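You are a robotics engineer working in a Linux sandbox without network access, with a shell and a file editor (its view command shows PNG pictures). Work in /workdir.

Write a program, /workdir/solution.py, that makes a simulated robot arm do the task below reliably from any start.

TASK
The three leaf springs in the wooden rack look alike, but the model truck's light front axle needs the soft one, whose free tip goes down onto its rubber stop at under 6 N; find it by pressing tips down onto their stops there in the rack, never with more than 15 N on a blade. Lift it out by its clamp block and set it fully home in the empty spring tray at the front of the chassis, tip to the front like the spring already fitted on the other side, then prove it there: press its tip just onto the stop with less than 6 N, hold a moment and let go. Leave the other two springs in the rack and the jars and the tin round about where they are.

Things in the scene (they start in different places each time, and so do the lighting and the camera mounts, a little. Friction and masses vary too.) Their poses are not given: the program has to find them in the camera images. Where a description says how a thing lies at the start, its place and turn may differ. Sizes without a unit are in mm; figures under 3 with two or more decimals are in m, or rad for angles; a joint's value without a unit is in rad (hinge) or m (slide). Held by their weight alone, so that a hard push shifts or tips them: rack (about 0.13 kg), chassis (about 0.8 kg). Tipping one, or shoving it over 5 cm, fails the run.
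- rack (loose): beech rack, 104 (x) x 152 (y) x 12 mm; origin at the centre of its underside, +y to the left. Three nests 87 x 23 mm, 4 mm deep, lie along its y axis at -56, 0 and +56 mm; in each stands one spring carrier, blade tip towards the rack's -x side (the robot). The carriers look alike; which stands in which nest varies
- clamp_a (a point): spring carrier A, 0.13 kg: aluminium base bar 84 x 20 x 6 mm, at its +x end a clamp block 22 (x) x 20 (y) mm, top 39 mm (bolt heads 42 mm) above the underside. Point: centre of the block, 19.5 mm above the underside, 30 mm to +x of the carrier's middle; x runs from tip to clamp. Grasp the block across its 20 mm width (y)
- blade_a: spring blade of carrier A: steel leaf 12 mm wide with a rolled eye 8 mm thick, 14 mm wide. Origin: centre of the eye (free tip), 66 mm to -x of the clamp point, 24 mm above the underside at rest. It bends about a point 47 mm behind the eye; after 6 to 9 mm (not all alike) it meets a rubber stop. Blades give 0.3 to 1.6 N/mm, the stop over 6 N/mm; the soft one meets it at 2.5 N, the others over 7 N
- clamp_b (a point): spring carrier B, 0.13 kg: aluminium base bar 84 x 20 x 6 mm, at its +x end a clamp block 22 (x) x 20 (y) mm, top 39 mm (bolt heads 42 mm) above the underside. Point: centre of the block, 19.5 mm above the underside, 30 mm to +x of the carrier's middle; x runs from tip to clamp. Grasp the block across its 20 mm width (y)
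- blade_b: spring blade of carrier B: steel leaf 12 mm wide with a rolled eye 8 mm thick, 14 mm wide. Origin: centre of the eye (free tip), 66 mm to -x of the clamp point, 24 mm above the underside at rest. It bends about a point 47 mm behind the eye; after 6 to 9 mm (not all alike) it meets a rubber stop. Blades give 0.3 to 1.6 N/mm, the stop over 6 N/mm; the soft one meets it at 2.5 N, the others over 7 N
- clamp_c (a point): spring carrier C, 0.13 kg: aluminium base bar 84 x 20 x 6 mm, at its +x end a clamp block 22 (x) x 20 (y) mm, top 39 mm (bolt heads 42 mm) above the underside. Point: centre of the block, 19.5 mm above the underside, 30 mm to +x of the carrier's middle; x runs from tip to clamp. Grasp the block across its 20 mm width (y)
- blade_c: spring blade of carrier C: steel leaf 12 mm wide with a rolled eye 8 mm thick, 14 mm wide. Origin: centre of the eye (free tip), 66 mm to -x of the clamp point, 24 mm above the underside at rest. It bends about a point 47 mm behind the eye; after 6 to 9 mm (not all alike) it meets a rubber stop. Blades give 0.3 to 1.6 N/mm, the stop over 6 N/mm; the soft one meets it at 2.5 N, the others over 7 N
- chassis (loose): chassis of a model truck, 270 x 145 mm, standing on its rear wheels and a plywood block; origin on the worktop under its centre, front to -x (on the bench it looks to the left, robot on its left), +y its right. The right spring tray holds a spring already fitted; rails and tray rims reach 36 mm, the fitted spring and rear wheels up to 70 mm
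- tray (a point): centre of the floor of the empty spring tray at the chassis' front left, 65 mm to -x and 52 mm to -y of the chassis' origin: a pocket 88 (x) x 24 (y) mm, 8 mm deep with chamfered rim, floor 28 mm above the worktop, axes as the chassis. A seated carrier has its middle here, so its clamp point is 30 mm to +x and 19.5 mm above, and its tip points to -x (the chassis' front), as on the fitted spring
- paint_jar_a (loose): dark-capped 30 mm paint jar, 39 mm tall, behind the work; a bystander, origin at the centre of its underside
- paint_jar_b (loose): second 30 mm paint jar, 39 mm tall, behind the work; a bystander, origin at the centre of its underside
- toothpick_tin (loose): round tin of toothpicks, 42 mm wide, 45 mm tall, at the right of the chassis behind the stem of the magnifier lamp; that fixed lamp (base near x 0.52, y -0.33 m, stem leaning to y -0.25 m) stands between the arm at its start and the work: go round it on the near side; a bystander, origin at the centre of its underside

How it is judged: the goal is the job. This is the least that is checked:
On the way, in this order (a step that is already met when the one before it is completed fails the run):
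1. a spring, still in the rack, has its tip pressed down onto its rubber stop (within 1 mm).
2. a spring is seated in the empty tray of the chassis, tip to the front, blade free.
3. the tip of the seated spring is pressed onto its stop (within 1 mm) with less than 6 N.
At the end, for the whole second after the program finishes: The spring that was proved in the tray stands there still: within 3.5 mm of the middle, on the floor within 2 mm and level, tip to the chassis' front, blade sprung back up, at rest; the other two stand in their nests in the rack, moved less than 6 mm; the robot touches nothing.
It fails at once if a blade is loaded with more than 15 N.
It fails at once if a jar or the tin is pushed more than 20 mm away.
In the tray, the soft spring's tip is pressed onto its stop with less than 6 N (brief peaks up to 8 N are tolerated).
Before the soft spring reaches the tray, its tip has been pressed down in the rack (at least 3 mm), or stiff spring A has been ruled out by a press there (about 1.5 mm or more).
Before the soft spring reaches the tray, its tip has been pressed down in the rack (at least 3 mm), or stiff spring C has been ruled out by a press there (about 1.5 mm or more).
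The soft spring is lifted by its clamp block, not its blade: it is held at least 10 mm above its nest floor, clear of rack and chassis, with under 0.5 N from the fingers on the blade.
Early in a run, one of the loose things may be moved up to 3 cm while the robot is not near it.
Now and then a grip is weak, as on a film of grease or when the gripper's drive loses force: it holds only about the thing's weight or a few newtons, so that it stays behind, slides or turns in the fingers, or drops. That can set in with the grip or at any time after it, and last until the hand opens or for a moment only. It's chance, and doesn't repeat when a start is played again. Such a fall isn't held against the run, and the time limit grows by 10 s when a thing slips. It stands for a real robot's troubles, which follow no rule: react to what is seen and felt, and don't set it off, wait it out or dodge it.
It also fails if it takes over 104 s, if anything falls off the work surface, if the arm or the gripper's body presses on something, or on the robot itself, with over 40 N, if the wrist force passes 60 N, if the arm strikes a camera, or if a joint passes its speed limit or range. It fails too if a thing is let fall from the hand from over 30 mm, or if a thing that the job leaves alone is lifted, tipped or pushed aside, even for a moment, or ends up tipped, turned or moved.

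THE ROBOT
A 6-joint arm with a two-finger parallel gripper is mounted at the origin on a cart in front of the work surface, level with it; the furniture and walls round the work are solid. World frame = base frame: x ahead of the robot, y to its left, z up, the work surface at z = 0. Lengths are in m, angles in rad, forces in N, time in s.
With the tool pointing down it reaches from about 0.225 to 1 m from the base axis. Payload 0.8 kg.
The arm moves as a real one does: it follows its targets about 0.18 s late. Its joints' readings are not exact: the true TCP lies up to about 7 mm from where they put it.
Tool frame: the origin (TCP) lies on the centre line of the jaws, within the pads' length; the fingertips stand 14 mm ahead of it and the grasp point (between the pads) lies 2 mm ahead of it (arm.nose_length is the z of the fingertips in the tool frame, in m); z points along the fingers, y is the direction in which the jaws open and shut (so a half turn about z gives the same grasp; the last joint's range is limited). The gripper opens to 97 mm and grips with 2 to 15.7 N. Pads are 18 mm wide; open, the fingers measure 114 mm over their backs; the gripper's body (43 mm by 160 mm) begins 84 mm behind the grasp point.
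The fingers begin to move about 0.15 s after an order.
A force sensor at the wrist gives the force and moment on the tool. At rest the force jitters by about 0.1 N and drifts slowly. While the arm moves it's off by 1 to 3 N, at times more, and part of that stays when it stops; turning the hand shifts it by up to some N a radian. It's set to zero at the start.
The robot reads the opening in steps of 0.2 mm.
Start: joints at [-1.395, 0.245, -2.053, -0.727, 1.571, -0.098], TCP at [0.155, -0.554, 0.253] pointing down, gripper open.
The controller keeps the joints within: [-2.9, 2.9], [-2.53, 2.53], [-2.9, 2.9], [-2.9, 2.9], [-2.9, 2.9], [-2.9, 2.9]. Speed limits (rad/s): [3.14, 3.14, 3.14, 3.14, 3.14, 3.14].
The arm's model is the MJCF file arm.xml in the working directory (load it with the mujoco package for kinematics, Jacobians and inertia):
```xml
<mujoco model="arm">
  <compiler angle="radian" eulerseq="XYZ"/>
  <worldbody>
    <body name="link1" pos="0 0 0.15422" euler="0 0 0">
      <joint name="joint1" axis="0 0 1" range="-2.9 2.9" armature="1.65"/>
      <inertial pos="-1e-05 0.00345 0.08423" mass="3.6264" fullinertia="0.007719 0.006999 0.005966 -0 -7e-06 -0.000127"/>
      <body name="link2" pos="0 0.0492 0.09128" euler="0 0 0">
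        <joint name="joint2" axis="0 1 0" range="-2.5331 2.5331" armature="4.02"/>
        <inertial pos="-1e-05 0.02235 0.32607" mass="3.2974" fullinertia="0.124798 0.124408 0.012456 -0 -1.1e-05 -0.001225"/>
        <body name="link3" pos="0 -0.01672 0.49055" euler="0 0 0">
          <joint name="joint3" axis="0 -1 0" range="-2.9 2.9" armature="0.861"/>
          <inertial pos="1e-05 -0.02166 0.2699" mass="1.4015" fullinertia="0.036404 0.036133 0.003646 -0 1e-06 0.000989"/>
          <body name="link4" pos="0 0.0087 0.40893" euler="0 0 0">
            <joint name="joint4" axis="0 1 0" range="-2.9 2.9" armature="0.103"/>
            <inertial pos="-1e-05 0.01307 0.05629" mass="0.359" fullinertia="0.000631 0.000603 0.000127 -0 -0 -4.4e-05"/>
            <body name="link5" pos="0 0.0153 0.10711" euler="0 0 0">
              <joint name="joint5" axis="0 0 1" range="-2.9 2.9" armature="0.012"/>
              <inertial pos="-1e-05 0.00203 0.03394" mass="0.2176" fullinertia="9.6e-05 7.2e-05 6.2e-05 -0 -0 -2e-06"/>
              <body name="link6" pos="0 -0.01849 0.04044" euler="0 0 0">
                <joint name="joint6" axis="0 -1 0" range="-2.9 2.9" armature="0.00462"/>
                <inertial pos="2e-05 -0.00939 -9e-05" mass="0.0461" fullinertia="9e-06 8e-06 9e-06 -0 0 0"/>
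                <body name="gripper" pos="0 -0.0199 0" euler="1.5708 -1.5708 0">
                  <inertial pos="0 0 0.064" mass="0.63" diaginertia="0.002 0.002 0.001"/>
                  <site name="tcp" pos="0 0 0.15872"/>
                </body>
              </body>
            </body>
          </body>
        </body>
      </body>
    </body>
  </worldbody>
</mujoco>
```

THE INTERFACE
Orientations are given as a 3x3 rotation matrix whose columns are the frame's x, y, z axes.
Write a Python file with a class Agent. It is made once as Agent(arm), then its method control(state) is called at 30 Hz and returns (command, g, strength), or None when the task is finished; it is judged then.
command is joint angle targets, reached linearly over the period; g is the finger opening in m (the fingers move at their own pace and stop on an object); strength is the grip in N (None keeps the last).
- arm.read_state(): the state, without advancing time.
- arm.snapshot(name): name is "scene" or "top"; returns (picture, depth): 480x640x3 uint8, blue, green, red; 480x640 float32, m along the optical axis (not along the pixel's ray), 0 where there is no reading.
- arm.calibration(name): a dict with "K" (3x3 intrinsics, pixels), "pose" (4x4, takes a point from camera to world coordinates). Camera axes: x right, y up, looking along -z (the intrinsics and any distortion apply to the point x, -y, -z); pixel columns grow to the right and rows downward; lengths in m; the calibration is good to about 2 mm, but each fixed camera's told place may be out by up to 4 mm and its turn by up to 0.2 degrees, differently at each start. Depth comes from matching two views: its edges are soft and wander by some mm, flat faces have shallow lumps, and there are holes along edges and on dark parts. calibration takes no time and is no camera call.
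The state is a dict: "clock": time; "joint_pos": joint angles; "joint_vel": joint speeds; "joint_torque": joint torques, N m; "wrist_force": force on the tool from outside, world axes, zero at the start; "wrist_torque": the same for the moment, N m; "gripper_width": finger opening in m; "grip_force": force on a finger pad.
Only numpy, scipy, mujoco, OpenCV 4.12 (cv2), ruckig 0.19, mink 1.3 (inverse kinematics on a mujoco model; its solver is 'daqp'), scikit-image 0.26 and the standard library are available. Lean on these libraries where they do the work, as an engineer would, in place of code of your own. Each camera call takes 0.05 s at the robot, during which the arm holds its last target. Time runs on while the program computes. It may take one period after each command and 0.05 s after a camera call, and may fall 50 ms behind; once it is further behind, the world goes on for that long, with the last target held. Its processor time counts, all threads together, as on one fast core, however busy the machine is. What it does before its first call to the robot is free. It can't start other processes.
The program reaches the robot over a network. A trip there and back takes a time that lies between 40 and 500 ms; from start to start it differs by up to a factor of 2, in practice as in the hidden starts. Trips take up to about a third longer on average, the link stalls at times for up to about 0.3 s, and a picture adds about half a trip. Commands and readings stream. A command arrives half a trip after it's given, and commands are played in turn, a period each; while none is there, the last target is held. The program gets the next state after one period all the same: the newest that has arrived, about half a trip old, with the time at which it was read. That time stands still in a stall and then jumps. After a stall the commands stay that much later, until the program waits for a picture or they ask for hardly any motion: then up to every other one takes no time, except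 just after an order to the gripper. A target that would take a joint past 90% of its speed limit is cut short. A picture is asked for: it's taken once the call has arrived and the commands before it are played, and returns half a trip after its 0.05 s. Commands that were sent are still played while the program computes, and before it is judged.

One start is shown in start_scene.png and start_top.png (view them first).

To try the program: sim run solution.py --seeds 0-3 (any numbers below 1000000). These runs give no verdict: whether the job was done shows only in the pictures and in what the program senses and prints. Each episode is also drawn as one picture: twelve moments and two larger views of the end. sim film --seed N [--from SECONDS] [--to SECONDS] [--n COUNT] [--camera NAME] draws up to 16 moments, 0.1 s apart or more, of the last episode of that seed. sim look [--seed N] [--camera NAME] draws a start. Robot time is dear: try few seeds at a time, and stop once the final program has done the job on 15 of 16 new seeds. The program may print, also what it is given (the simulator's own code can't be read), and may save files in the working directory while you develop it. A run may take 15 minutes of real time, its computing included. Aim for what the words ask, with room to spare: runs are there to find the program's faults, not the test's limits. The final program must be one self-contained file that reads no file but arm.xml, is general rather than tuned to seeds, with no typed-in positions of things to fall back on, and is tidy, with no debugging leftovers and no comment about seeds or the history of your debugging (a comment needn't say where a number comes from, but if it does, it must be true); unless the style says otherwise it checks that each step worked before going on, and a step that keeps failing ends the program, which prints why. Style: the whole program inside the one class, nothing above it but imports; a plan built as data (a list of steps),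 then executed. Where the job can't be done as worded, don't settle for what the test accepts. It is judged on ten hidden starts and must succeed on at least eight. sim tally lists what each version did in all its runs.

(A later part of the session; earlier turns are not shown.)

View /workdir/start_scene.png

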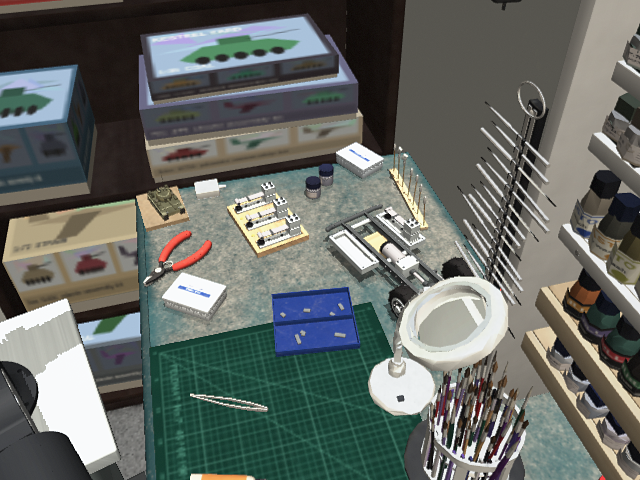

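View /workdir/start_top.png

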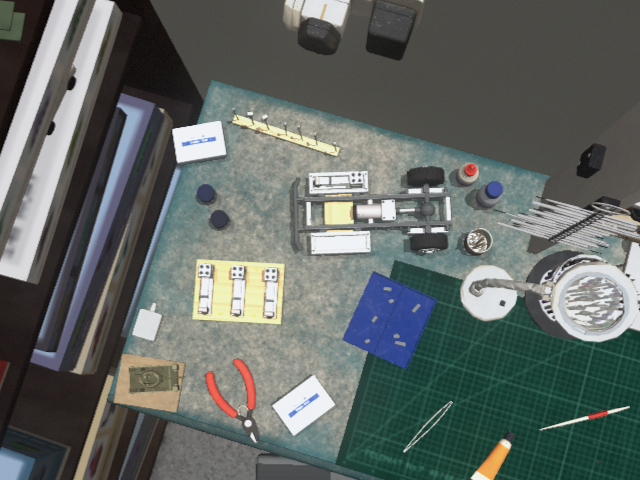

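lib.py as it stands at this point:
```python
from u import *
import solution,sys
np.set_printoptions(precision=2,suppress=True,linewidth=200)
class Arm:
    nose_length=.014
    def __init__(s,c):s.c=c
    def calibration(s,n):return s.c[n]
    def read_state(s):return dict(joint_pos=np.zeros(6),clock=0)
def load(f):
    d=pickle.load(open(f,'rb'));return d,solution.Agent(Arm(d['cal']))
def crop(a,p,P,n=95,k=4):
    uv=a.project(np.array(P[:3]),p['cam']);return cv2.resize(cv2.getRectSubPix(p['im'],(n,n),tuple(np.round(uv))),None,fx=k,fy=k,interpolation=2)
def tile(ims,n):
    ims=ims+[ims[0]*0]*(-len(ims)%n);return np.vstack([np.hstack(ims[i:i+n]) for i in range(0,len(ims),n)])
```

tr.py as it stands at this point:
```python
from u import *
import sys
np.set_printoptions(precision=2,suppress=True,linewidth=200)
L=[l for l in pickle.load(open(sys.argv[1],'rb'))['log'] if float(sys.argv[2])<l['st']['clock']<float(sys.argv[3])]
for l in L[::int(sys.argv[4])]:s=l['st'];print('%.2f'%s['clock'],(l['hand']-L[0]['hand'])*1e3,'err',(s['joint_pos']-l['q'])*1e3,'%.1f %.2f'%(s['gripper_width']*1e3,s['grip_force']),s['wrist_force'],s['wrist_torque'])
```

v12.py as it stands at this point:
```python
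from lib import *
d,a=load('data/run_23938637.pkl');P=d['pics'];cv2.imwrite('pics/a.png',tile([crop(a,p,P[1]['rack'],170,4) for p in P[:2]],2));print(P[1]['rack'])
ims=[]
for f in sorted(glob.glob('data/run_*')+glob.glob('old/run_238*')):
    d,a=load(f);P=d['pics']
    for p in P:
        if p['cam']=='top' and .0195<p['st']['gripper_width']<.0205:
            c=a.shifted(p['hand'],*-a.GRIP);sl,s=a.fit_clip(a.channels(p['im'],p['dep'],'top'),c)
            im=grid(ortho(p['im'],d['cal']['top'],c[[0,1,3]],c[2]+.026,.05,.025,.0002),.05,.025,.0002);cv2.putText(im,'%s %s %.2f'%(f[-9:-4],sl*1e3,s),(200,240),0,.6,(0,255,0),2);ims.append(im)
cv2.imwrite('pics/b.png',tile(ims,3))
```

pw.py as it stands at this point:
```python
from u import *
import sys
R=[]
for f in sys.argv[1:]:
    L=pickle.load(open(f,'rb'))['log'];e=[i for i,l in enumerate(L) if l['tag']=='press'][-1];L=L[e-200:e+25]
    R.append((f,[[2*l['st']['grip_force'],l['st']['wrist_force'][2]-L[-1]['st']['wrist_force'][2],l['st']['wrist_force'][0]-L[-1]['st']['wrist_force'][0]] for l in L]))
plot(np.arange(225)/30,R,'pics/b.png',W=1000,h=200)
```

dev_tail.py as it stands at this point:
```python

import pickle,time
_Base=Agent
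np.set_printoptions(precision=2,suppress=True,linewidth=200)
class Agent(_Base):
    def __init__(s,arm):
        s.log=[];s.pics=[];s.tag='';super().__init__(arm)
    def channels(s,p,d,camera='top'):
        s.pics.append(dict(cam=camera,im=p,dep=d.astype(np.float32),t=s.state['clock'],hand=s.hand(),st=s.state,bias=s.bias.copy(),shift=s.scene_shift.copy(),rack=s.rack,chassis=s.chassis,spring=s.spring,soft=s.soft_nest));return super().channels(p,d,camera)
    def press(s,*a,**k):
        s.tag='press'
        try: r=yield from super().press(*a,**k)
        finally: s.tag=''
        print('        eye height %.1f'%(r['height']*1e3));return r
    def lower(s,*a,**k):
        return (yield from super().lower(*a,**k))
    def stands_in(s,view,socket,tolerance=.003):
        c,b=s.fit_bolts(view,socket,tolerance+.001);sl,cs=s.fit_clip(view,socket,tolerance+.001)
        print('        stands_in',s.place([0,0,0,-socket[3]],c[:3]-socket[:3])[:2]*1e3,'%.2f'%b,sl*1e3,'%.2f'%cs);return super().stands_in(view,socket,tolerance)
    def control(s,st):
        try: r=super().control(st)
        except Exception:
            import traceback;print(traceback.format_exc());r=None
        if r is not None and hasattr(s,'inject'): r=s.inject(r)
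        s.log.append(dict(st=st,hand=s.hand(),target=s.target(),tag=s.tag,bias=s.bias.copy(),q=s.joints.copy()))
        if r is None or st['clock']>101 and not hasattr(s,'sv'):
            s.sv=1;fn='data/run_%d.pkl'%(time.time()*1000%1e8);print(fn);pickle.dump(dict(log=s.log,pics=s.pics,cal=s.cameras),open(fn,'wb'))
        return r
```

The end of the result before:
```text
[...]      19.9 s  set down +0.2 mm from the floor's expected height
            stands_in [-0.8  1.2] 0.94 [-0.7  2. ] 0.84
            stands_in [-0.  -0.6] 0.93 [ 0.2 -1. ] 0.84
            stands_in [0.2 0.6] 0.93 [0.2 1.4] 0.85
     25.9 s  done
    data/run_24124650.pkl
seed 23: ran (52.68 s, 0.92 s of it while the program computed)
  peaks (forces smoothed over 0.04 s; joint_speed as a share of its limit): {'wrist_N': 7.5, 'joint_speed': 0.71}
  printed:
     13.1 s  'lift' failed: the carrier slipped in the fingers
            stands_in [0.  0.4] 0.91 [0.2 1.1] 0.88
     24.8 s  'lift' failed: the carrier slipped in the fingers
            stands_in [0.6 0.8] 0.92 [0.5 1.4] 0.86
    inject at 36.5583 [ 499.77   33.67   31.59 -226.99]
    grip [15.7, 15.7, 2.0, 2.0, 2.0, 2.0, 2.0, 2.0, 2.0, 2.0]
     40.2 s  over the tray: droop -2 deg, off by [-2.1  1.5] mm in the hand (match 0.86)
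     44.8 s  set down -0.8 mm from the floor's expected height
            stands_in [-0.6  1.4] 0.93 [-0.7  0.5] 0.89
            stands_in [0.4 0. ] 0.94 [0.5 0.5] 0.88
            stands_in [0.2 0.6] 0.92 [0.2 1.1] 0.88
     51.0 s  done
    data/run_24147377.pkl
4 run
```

```bash
cd /workdir; cat > v15.py <<'E'
from lib import *
d,a=load(sys.argv[1]);ims=[]
for p in d['pics']:
    if p['cam']=='scene' and p['st']['gripper_width']<.021 and p['hand'][3]>-1:
        c=a.shifted(p['hand'],*-a.GRIP);S=a.place(c,a.STOP);print(p['t'],a.fit_stop(a.channels(p['im'],p['dep'],'scene'),S,7),p['st']['wrist_force'],p['st']['grip_force']);ims.append(crop(a,p,S,60,7))
cv2.imwrite('pics/a.png',tile(ims,4))
E
python v15.py data/run_24147377.pkl; mv data/run_* old/;  (echo "WHEN=(.1,2.6);LONG=.5;G=.0215"; cat solution.py dev_tail.py inj.py) > dev.py; sim run dev.py --seeds 24-29 | grep -v drawn
cat > v16.py <<'E'
from lib import *
ims=[]
for f in sys.argv[1:]:
    d,a=load(f);P=d['pics'];k=[i for i,p in enumerate(P) if p['hand'][0]<.35 and i>2]
    if not k:continue
    p=P[k[0]];c=(p['rack']+p['chassis'])/2;ims.append(crop(a,p,c,200,3));cv2.putText(ims[-1],f[-9:-4],(5,20),0,.7,(0,255,0),2)
    q=[p for p in P[k[0]:] if p['cam']=='scene'];ims.append(crop(a,q[0],c,200,3) if q else ims[-1]*0)
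cv2.imwrite('pics/b.png',tile(ims,4))
E
python v16.py data/run_*
```

View /workdir/pics/a.png

View /workdir/pics/b.png

```text
11.6167 (array([-1.5, -0.5]), np.float32(0.623355)) [-0.91  0.97 -0.06] 15.699836388230324
13.05 (array([0.75, 3.75]), np.float32(0.62242556)) [-0.52  1.27 -1.61] 15.70004090666771
23.5 (array([-2.,  0.]), np.float32(0.63309216)) [-1.09  0.91  0.13] 15.700044482946396
24.8333 (array([-1.5,  2. ]), np.float32(0.61007345)) [-0.69  0.82 -1.61] 15.69896399974823
34.8167 (array([-2.25,  0.  ]), np.float32(0.621364)) [-0.88  0.3  -0.04] 15.665903147310019
36.175 (array([-2.  ,  0.25]), np.float32(0.61571646)) [-0.98  0.45 -1.89] 15.663855168968439
seed 24: stopped at 67.85 s: the program stopped with an error, or used up its computing time (67.85 s, 2.49 s of it while the program computed)
  peaks (forces smoothed over 0.04 s; joint_speed as a share of its limit): {'wrist_N': 16.99, 'joint_speed': 0.64}
  printed:
    Traceback (most recent call last):
      File "/workdir/dev.py", line 764, in control
        s.sv=1;fn='data/run_%d.pkl'%(time.time()*1000%1e8);print(fn);pickle.dump(dict(log=s.log,pics=s.pics,cal=s.cameras),open(fn,'wb'))
                                                                     ~~~~~~~~~~~^^^^^^^^^^^^^^^^^^^^^^^^^^^^^^^^^^^^^^^^^^^^^^^^^^^^^^^^^
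    OSError: [Errno 27] File too large
     11.1 s  'lift' failed: the grip is weak
            stands_in [1.4 0.2] 0.94 [1.7 0.5] 0.87
    inject at 23.9583 [ 537.21   64.08   97.81 -252.05]
    grip [15.6, 15.6, 2.0, 0.0, 0.0]
     25.8 s  'carry' failed: the carrier fell
            stands_in [-5.   3.8] 0.35 [-0.1  4.1] 0.08
     28.9 s  'locate the spring' failed: the soft spring is nowhere to be seen upright
            stands_in [-5.   4.2] 0.33 [ 1.1 -2.5] 0.09
     30.1 s  'locate the spring' failed: the soft spring is nowhere to be seen upright
            stands_in [-5.   3.8] 0.33 [0.5 3.5] 0.05
     31.1 s  the soft spring stands at [ 0.73  0.   -0.   -0.19]
     35.9 s  'grasp' failed: no room for the fingers beside the block
            stands_in [-5.   3.8] 0.33 [-0.4  4.1] 0.04
     39.6 s  'locate the spring' failed: the soft spring is nowhere to be seen upright
            stands_in [-5.   4.2] 0.35 [0.5 3.5] 0.09
     40.6 s  the soft spring stands at [ 0.72 -0.09  0.02 -0.15]
     46.2 s  'grasp' failed: no room for the fingers beside the block
            stands_in [-5.   3.8] 0.34 [0.5 3.5] 0.05
     50.1 s  the soft spring stands at [ 0.64 -0.11 -0.    0.1 ]
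     55.8 s  'grasp' failed: no room for the fingers beside the block
            stands_in [-5.   3.8] 0.34 [0.5 3.5] 0.06
     59.4 s  the soft spring stands at [ 0.72 -0.09  0.02 -0.15]
     65.0 s  'grasp' failed: no room for the fingers beside the block
     67.8 s  giving up at 'grasp': no room for the fingers beside the block
    data/run_24244118.pkl
seed 25: ran (61.98 s, 1.67 s of it while the program computed)
  peaks (forces smoothed over 0.04 s; joint_speed as a share of its limit): {'wrist_N': 12.95, 'joint_speed': 0.65}
  printed:
    inject at 14.6583 [ 602.29   85.32  100.47 -511.59]
    grip [15.7, 15.7, 2.0, 2.0, 0.0]
     16.4 s  'carry' failed: the carrier fell
            stands_in [2.2 1.8] 0.45 [-4. -4.] 0.20
     19.8 s  the soft spring stands at [ 0.62  0.06  0.   -1.87]
     25.9 s  'grasp' failed: no room for the fingers beside the block
            stands_in [2.2 1.8] 0.45 [-4.  -3.7] 0.19
     30.1 s  the soft spring stands at [ 0.62  0.06  0.   -1.87]
     36.3 s  'grasp' failed: no room for the fingers beside the block
            stands_in [2.2 1.6] 0.44 [-4. -4.] 0.19
     40.5 s  the soft spring stands at [ 0.62  0.06  0.   -1.88]
     46.7 s  'grasp' failed: no room for the fingers beside the block
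            stands_in [2.2 1.8] 0.45 [-4.  -3.7] 0.18
     50.9 s  the soft spring stands at [ 0.62  0.06  0.   -1.88]
     57.3 s  'grasp' failed: no room for the fingers beside the block
     60.5 s  giving up at 'grasp': no room for the fingers beside the block
    data/run_24222764.pkl
seed 26: ran (40.85 s, 1.88 s of it while the program computed)
  peaks (forces smoothed over 0.04 s; joint_speed as a share of its limit): {'wrist_N': 1.79, 'joint_speed': 0.67}
  printed:
    inject at 14.7583 [ 597.99   63.46  100.14 -683.92]
    grip [15.6, 15.6, 2.0, 0.0, 0.0]
     16.3 s  'carry' failed: the carrier fell
            stands_in [4.  2.2] 0.36 [-2.2  4.1] 0.25
     19.6 s  'locate the spring' failed: the soft spring's blade is not to be seen
            stands_in [4.  2.2] 0.35 [-2.5  3.5] 0.25
     20.8 s  the soft spring stands at [ 0.43 -0.11 -0.    2.96]
     31.7 s  'grasp' failed: the fingers did not close on the block
            stands_in [4.  2.2] 0.35 [-2.5  3.5] 0.24
     36.6 s  'locate the spring' failed: the soft spring's blade is not to be seen
            stands_in [4.  2.2] 0.35 [-2.5  4.1] 0.24
     37.9 s  'locate the spring' failed: the soft spring's blade is not to be seen
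            stands_in [4.  2.2] 0.36 [-2.5  4.1] 0.25
     39.1 s  'locate the spring' failed: the soft spring's blade is not to be seen
     39.4 s  giving up at 'locate the spring': the soft spring's blade is not to be seen
    data/run_24206285.pkl
seed 27: ran (75.05 s, 1.77 s of it while the program computed)
  peaks (forces smoothed over 0.04 s; joint_speed as a share of its limit): {'wrist_N': 36.93, 'joint_speed': 0.69}
  printed:
    inject at 13.75 [ 592.33  135.69   92.18 -229.65]
    grip [15.7, 15.7, 2.0, 2.0, 0.0]
     15.9 s  'carry' failed: the carrier fell
            stands_in [4.4 1. ] 0.28 [2.3 0.2] 0.09
     19.2 s  the soft spring stands at [0.63 0.11 0.   0.05]
     25.2 s  'grasp' failed: no room for the fingers beside the block
            stands_in [-2.2  1.6] 0.29 [2.6 0.5] 0.09
     28.8 s  the soft spring stands at [0.63 0.11 0.   0.05]
     41.2 s  over the tray: droop -0 deg, off by [-3.  -1.2] mm in the hand (match 0.88)
     44.3 s  set down +19.9 mm from the floor's expected height
     47.1 s  'check the seat' failed: the carrier is not in the tray
            stands_in [-3.2  1.6] 0.30 [2.3 0.2] 0.11
     50.6 s  the soft spring stands at [ 0.66  0.02  0.03 -1.53]
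     63.0 s  over the tray: droop -1 deg, off by [0.6 1.2] mm in the hand (match 0.90)
     67.3 s  set down -0.6 mm from the floor's expected height
            stands_in [-0.   0.2] 0.93 [0.2 0.2] 0.86
            stands_in [0.6 1. ] 0.94 [0.8 0.8] 0.86
            stands_in [-0.   1.2] 0.94 [-0.1  1.1] 0.87
     73.3 s  done
    data/run_24236398.pkl
seed 28: ran (46.09 s, 0.85 s of it while the program computed)
  peaks (forces smoothed over 0.04 s; joint_speed as a share of its limit): {'wrist_N': 6.88, 'joint_speed': 0.74}
  printed:
    inject at 14.0083 [549.9  111.26  66.44   8.77]
    grip [15.7, 15.7, 2.0, 2.0, 0.0]
     16.8 s  'carry' failed: the carrier fell
            stands_in [ 4.8 -1.2] 0.52 [-3.1  3.5] 0.41
     20.3 s  the soft spring stands at [0.54 0.11 0.01 0.03]
     34.2 s  over the tray: droop 2 deg, off by [-0.3  1.5] mm in the hand (match 0.89)
     38.2 s  set down +1.4 mm from the floor's expected height
            stands_in [-1.6  0.2] 0.94 [-1.6  0.2] 0.87
            stands_in [-0.4  0.2] 0.94 [-0.1  0.5] 0.88
            stands_in [-0.8 -0.2] 0.94 [-0.7  0.5] 0.90
     44.4 s  done
    data/run_24248026.pkl
seed 29: ran (50.44 s, 1.06 s of it while the program computed)
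  peaks (forces smoothed over 0.04 s; joint_speed as a share of its limit): {'wrist_N': 27.33, 'joint_speed': 0.74}
  printed:
    inject at 15.6083 [  630.72    36.05    98.97 -1621.51]
     16.6 s  over the tray: droop 0 deg, off by [6. 6.] mm in the hand (match 0.24)
    grip [15.6, 15.6, 2.0, 2.0, 0.0]
     18.2 s  'seat' failed: the carrier fell
     21.9 s  'locate the spring' failed: the rack is not to be seen
     22.7 s  'locate the spring' failed: the rack is not to be seen
            stands_in [4.2 3.6] 0.33 [-4.  -1.9] 0.41
     23.9 s  the soft spring stands at [ 0.64  0.03 -0.   -1.76]
     36.9 s  over the tray: droop 0 deg, off by [-3.3 -0. ] mm in the hand (match 0.85)
     41.4 s  set down -0.8 mm from the floor's expected height
     44.5 s  'check the seat' failed: the carrier is not in the tray
     48.0 s  'locate the spring' failed: the rack is not to be seen
     48.8 s  'locate the spring' failed: the rack is not to be seen
     49.0 s  giving up at 'locate the spring': the rack is not to be seen
    data/run_24268571.pkl
6 run
Traceback (most recent call last):
  File "/workdir/v16.py", line 4, in <module>
    d,a=load(f);P=d['pics'];k=[i for i,p in enumerate(P) if p['hand'][0]<.35 and i>2]
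        ~~~~^^^
  File "/workdir/lib.py", line 10, in load
    d=pickle.load(open(f,'rb'));return d,solution.Agent(Arm(d['cal']))
_pickle.UnpicklingError: pickle data was truncated
```

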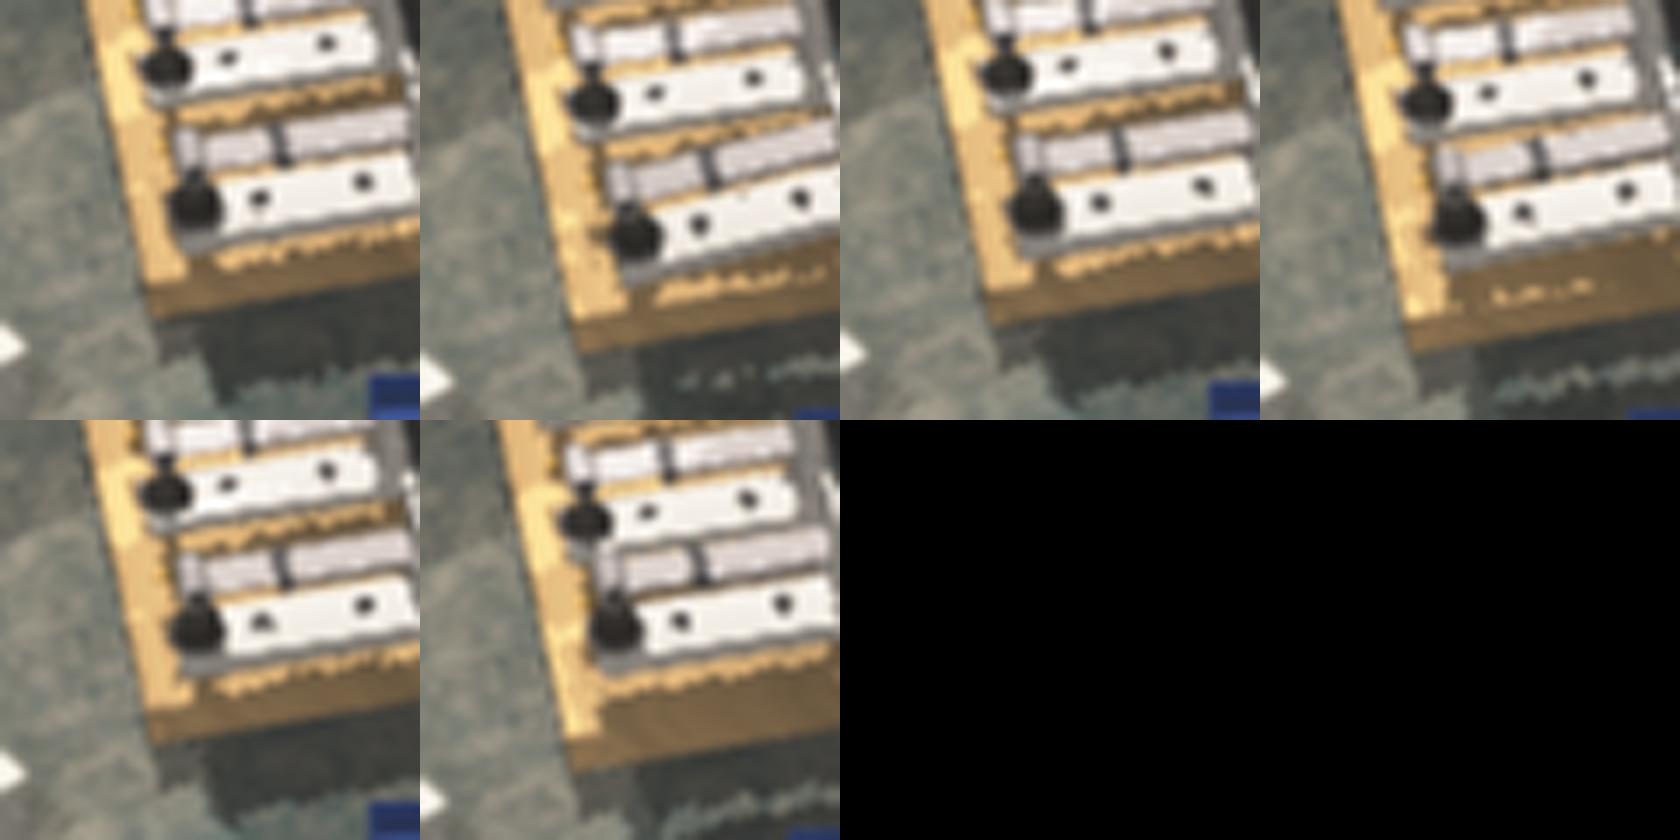

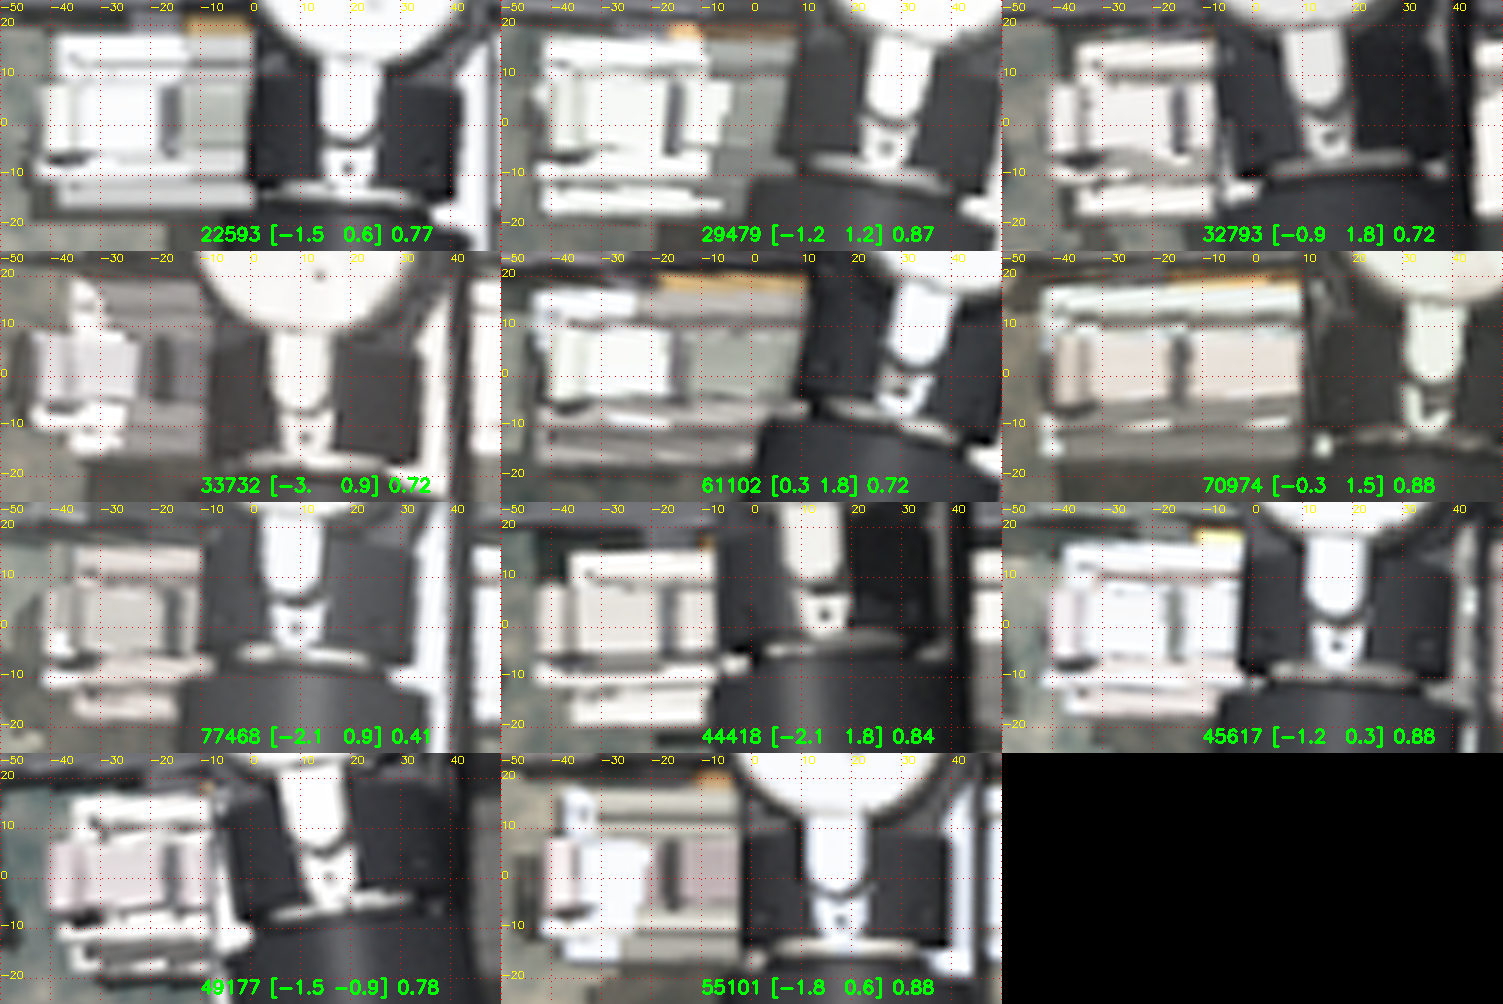

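```bash
cd /workdir; rm data/run_24244118.pkl; sed -i 's/dep=d.astype(np.float32)/dep=(d*2e4).clip(0,65535).astype(np.uint16)/' dev_tail.py; sed -i 's/    d=pickle.load(open(f,.rb.));return/    d=pickle.load(open(f,"rb"))\n    for p in d["pics"]:\n        if p["dep"].dtype==np.uint16:p["dep"]=p["dep"].astype(np.float32)\/2e4\n    return/' lib.py; python v16.py data/run_*; python tr.py old/run_24147377.pkl 11.0 13.1 2 | cut -c1-32,80-;  python tr.py old/run_24147377.pkl 23.0 24.9 2| cut -c1-32,80-; python tr.py old/run_24147377.pkl 34.5 36.2 2| cut -c1-32,80-; ls pics | tail -8
```

View /workdir/pics/b.png

```text
11.01 [0. 0. 0. 0.] err [ 0.05 - 0.86  0.13] [-0.   -0.    0.04]
11.07 [-0.02 -0.03 -0.05 -0.05] 0.00 [-0.97  0.8   0.07] [-0.01  0.    0.04]
11.13 [-0.08 -0.02 -0.11 -0.06] 0.00 [-0.94  0.68  0.03] [-0.01 -0.    0.03]
11.21 [-0.05 -0.01 -0.12 -0.2 ] 15.70 [-1.    0.87  1.19] [-0.03  0.04  0.06]
11.28 [ 0.13 -0.04 -0.11  0.11] 15.66 [-0.91  1.1  -0.51] [-0.    0.02  0.04]
11.35 [ 0.33 -0.05 -0.1   0.15] 15.66 [-1.15  0.87 -0.08] [-0.01  0.04  0.04]
11.68 [ 0.34 -0.04 -0.09  0.22] 15.70 [-0.86  0.9  -0.14] [-0.   -0.01  0.04]
11.76 [ 0.31 -0.03 -0.09  0.18] 15.70 [-0.88  0.87 -0.09] [-0.   -0.01  0.04]
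11.82 [ 0.33 -0.05 -0.1   0.21] 15.70 [-0.93  0.92 -0.03] [-0.01 -0.01  0.04]
11.88 [ 0.31 -0.04 -0.1   0.18] 15.70 [-0.96  0.88 -0.11] [-0.   -0.02  0.04]
11.96 [ 0.3  -0.04 -0.11  0.22]  19.9 15.70 [-0.86  0.88 -0.05] [ 0.   -0.01  0.04]
12.02 [ 0.31 -0.04 -0.1   0.22]  19.9 15.70 [-0.98  0.94 -0.12] [ 0.   -0.01  0.04]
12.08 [ 0.3  -0.05 -0.05  0.21]  19.9 15.70 [-1.25  0.95 -1.05] [-0.01  0.01  0.04]
12.16 [ 0.9  -0.08  1.3   0.14]  19.9 15.70 [-1.02  0.99 -1.23] [-0.02 -0.04  0.04]
12.22 [ 0.9  -0.07  2.59  0.24]  19.9 15.70 [-1.28  0.63 -0.87] [-0.02 -0.01  0.04]
12.28 [ 1.01 -0.08  4.32  0.21]  19.9 15.70 [-0.86  1.03 -0.93] [-0.02 -0.    0.04]
12.34 [ 1.   -0.07  5.76  0.16]  19.9 15.70 [-0.84  0.59 -1.03] [-0.02 -0.    0.04]
12.42 [ 0.96 -0.09  7.45  0.18] 15.70 [-0.4   0.56 -0.63] [-0.02 -0.    0.03]
12.47 [ 0.91 -0.08  8.43  0.22] 15.70 [-0.58  0.91 -0.91] [-0.02  0.    0.03]
12.55 [ 0.9  -0.07  9.52  0.15] 15.70 [-0.35  0.91 -1.31] [-0.03  0.    0.03]
12.62 [ 0.8  -0.05  9.84  0.18] 15.70 [-0.38  1.08 -1.5 ] [-0.03 -0.    0.03]
12.69 [ 0.59 -0.05  9.9   0.16] 15.70 [-0.29  1.05 -1.42] [-0.03 -0.    0.04]
23.04 [0. 0. 0. 0.] err [-0.03 -  0.28  0.57] [-0.11  0.01  0.03]
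23.11 [-0.    0.04  0.01  0.01] 15.64 [-0.95  1.07  0.36] [-0.05  0.01  0.04]
23.18 [-0.01  0.04 -0.   -0.02] 15.64 [-0.88  1.14  0.43] [-0.06  0.01  0.04]
23.54 [-0.01  0.02 -0.01 -0.07] 15.70 [-1.08  0.94  0.13] [-0.1   0.03  0.04]
23.62 [ 0.    0.04  0.01 -0.07] 15.70 [-1.22  0.97  0.13] [-0.1   0.04  0.05]
23.70 [-0.01  0.03  0.01 -0.02] 15.70 [-1.14  0.97  0.12] [-0.11  0.03  0.05]
23.76 [-0.02  0.01 -0.   -0.09] 15.70 [-1.1   0.8   0.13] [-0.1   0.04  0.05]
23.82 [-0.03  0.03 -0.01 -0.05]  19.9 15.70 [-1.13  0.9   0.06] [-0.1   0.04  0.04]
23.88 [-0.01  0.03 -0.   -0.05]  19.9 15.70 [-1.13  0.88  0.06] [-0.11  0.04  0.05]
23.96 [-0.03  0.04  0.06 -0.07]  19.9 15.70 [-1.17  0.77 -1.57] [-0.1   0.03  0.05]
24.02 [ 0.37 -0.01  1.06 -0.04]  19.9 15.70 [-1.09  0.41 -1.47] [-0.19  0.06  0.06]
24.09 [ 0.42 -0.02  2.48 -0.06]  19.9 15.70 [-1.36 -0.33 -1.09] [-0.18  0.06  0.06]
24.15 [ 0.49 -0.04  3.96 -0.08]  19.9 15.70 [-0.67 -0.39 -0.98] [-0.2   0.07  0.06]
24.23 [ 0.57 -0.04  5.88 -0.07]  19.9 15.70 [-0.23  0.69 -1.36] [-0.18  0.02  0.06]
24.29 [0.53 0.01 7.37 0.01] err 0 [-0.94  0.7  -1.54] [-0.15  0.01  0.06]
24.33 [ 0.51 -0.    8.24 -0.04] 15.70 [-0.48  0.58 -1.32] [-0.1   0.    0.07]
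24.43 [ 0.51  0.04  9.51 -0.02] 15.70 [-0.82  1.19 -1.52] [-0.03 -0.01  0.04]
24.48 [ 0.47  0.02  9.78 -0.11] 15.70 [-0.71  0.88 -1.71] [-0.04 -0.01  0.03]
24.55 [ 0.19  0.04  9.83 -0.04] 15.70 [-0.53  0.89 -1.47] [-0.03 -0.01  0.03]
34.51 [0. 0. 0. 0.] err [ 0.05 -  0.28  0.04] [-0.14  0.03  0.02]
34.85 [0.02 0.01 0.01 0.01] err 7 [-0.91  0.32  0.04] [-0.15  0.02  0.03]
34.92 [ 0.   -0.03  0.   -0.05] 15.67 [-0.87  0.3   0.07] [-0.14  0.02  0.03]
34.99 [-0.02 -0.01 -0.   -0.02] 15.67 [-0.88  0.3   0.03] [-0.14  0.02  0.03]
35.06 [ 0.   -0.01  0.01 -0.01] 15.67 [-0.85  0.21 -0.01] [-0.15  0.01  0.03]
35.09 [-0.   -0.03 -0.   -0.02] 15.67 [-0.88  0.29 -0.05] [-0.14  0.01  0.03]
35.17 [ 0.01 -0.05  0.02 -0.06]  19.9 15.67 [-0.81  0.28  0.05] [-0.14  0.02  0.03]
35.24 [-0.01 -0.04  0.01 -0.09]  19.9 15.67 [-0.79  0.3   0.01] [-0.14  0.02  0.03]
35.32 [ 0.2  -0.05  0.5  -0.04]  19.9 15.67 [-0.69  0.11 -1.69] [-0.2   0.02  0.02]
35.38 [ 0.28 -0.03  1.71  0.  ]  19.9 15.67 [-0.84  0.64 -1.76] [-0.17  0.02  0.03]
35.44 [ 0.38 -0.05  3.18 -0.02]  19.9 15.67 [-1.66  0.41 -1.73] [-0.18  0.02  0.05]
35.52 [0.53 0.02 5.39 0.02] err 9 15.66 [-1.01  1.26 -1.41] [-0.04 -0.01  0.04]
35.58 [ 0.54 -0.01  6.59 -0.02]  19.9 15.66 [-1.    1.21 -1.13] [-0.01 -0.01  0.05]
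35.65 [0.48 0.03 8.2  0.05] err 6 [-1.15  0.8  -1.85] [-0.04 -0.01  0.04]
35.72 [ 0.46 -0.    9.18  0.02] 15.66 [-0.96  0.56 -1.91] [-0.03 -0.01  0.04]
35.77 [ 0.43  0.01  9.61 -0.01] 15.66 [-0.96  0.57 -1.91] [-0.03 -0.02  0.04]
35.85 [0.34 0.03 9.84 0.05] err 6 [-1.03  0.42 -1.61] [-0.03 -0.02  0.04]
35.92 [0.19 0.02 9.84 0.01] err 6 [-1.22  0.48 -1.7 ] [-0.04 -0.02  0.04]
film_6_2.png
film_6_3.png
film_6_4.png
film_6_5.png
film_8_0.png
film_8_1.png
look_2.png
part_0_5.png
```

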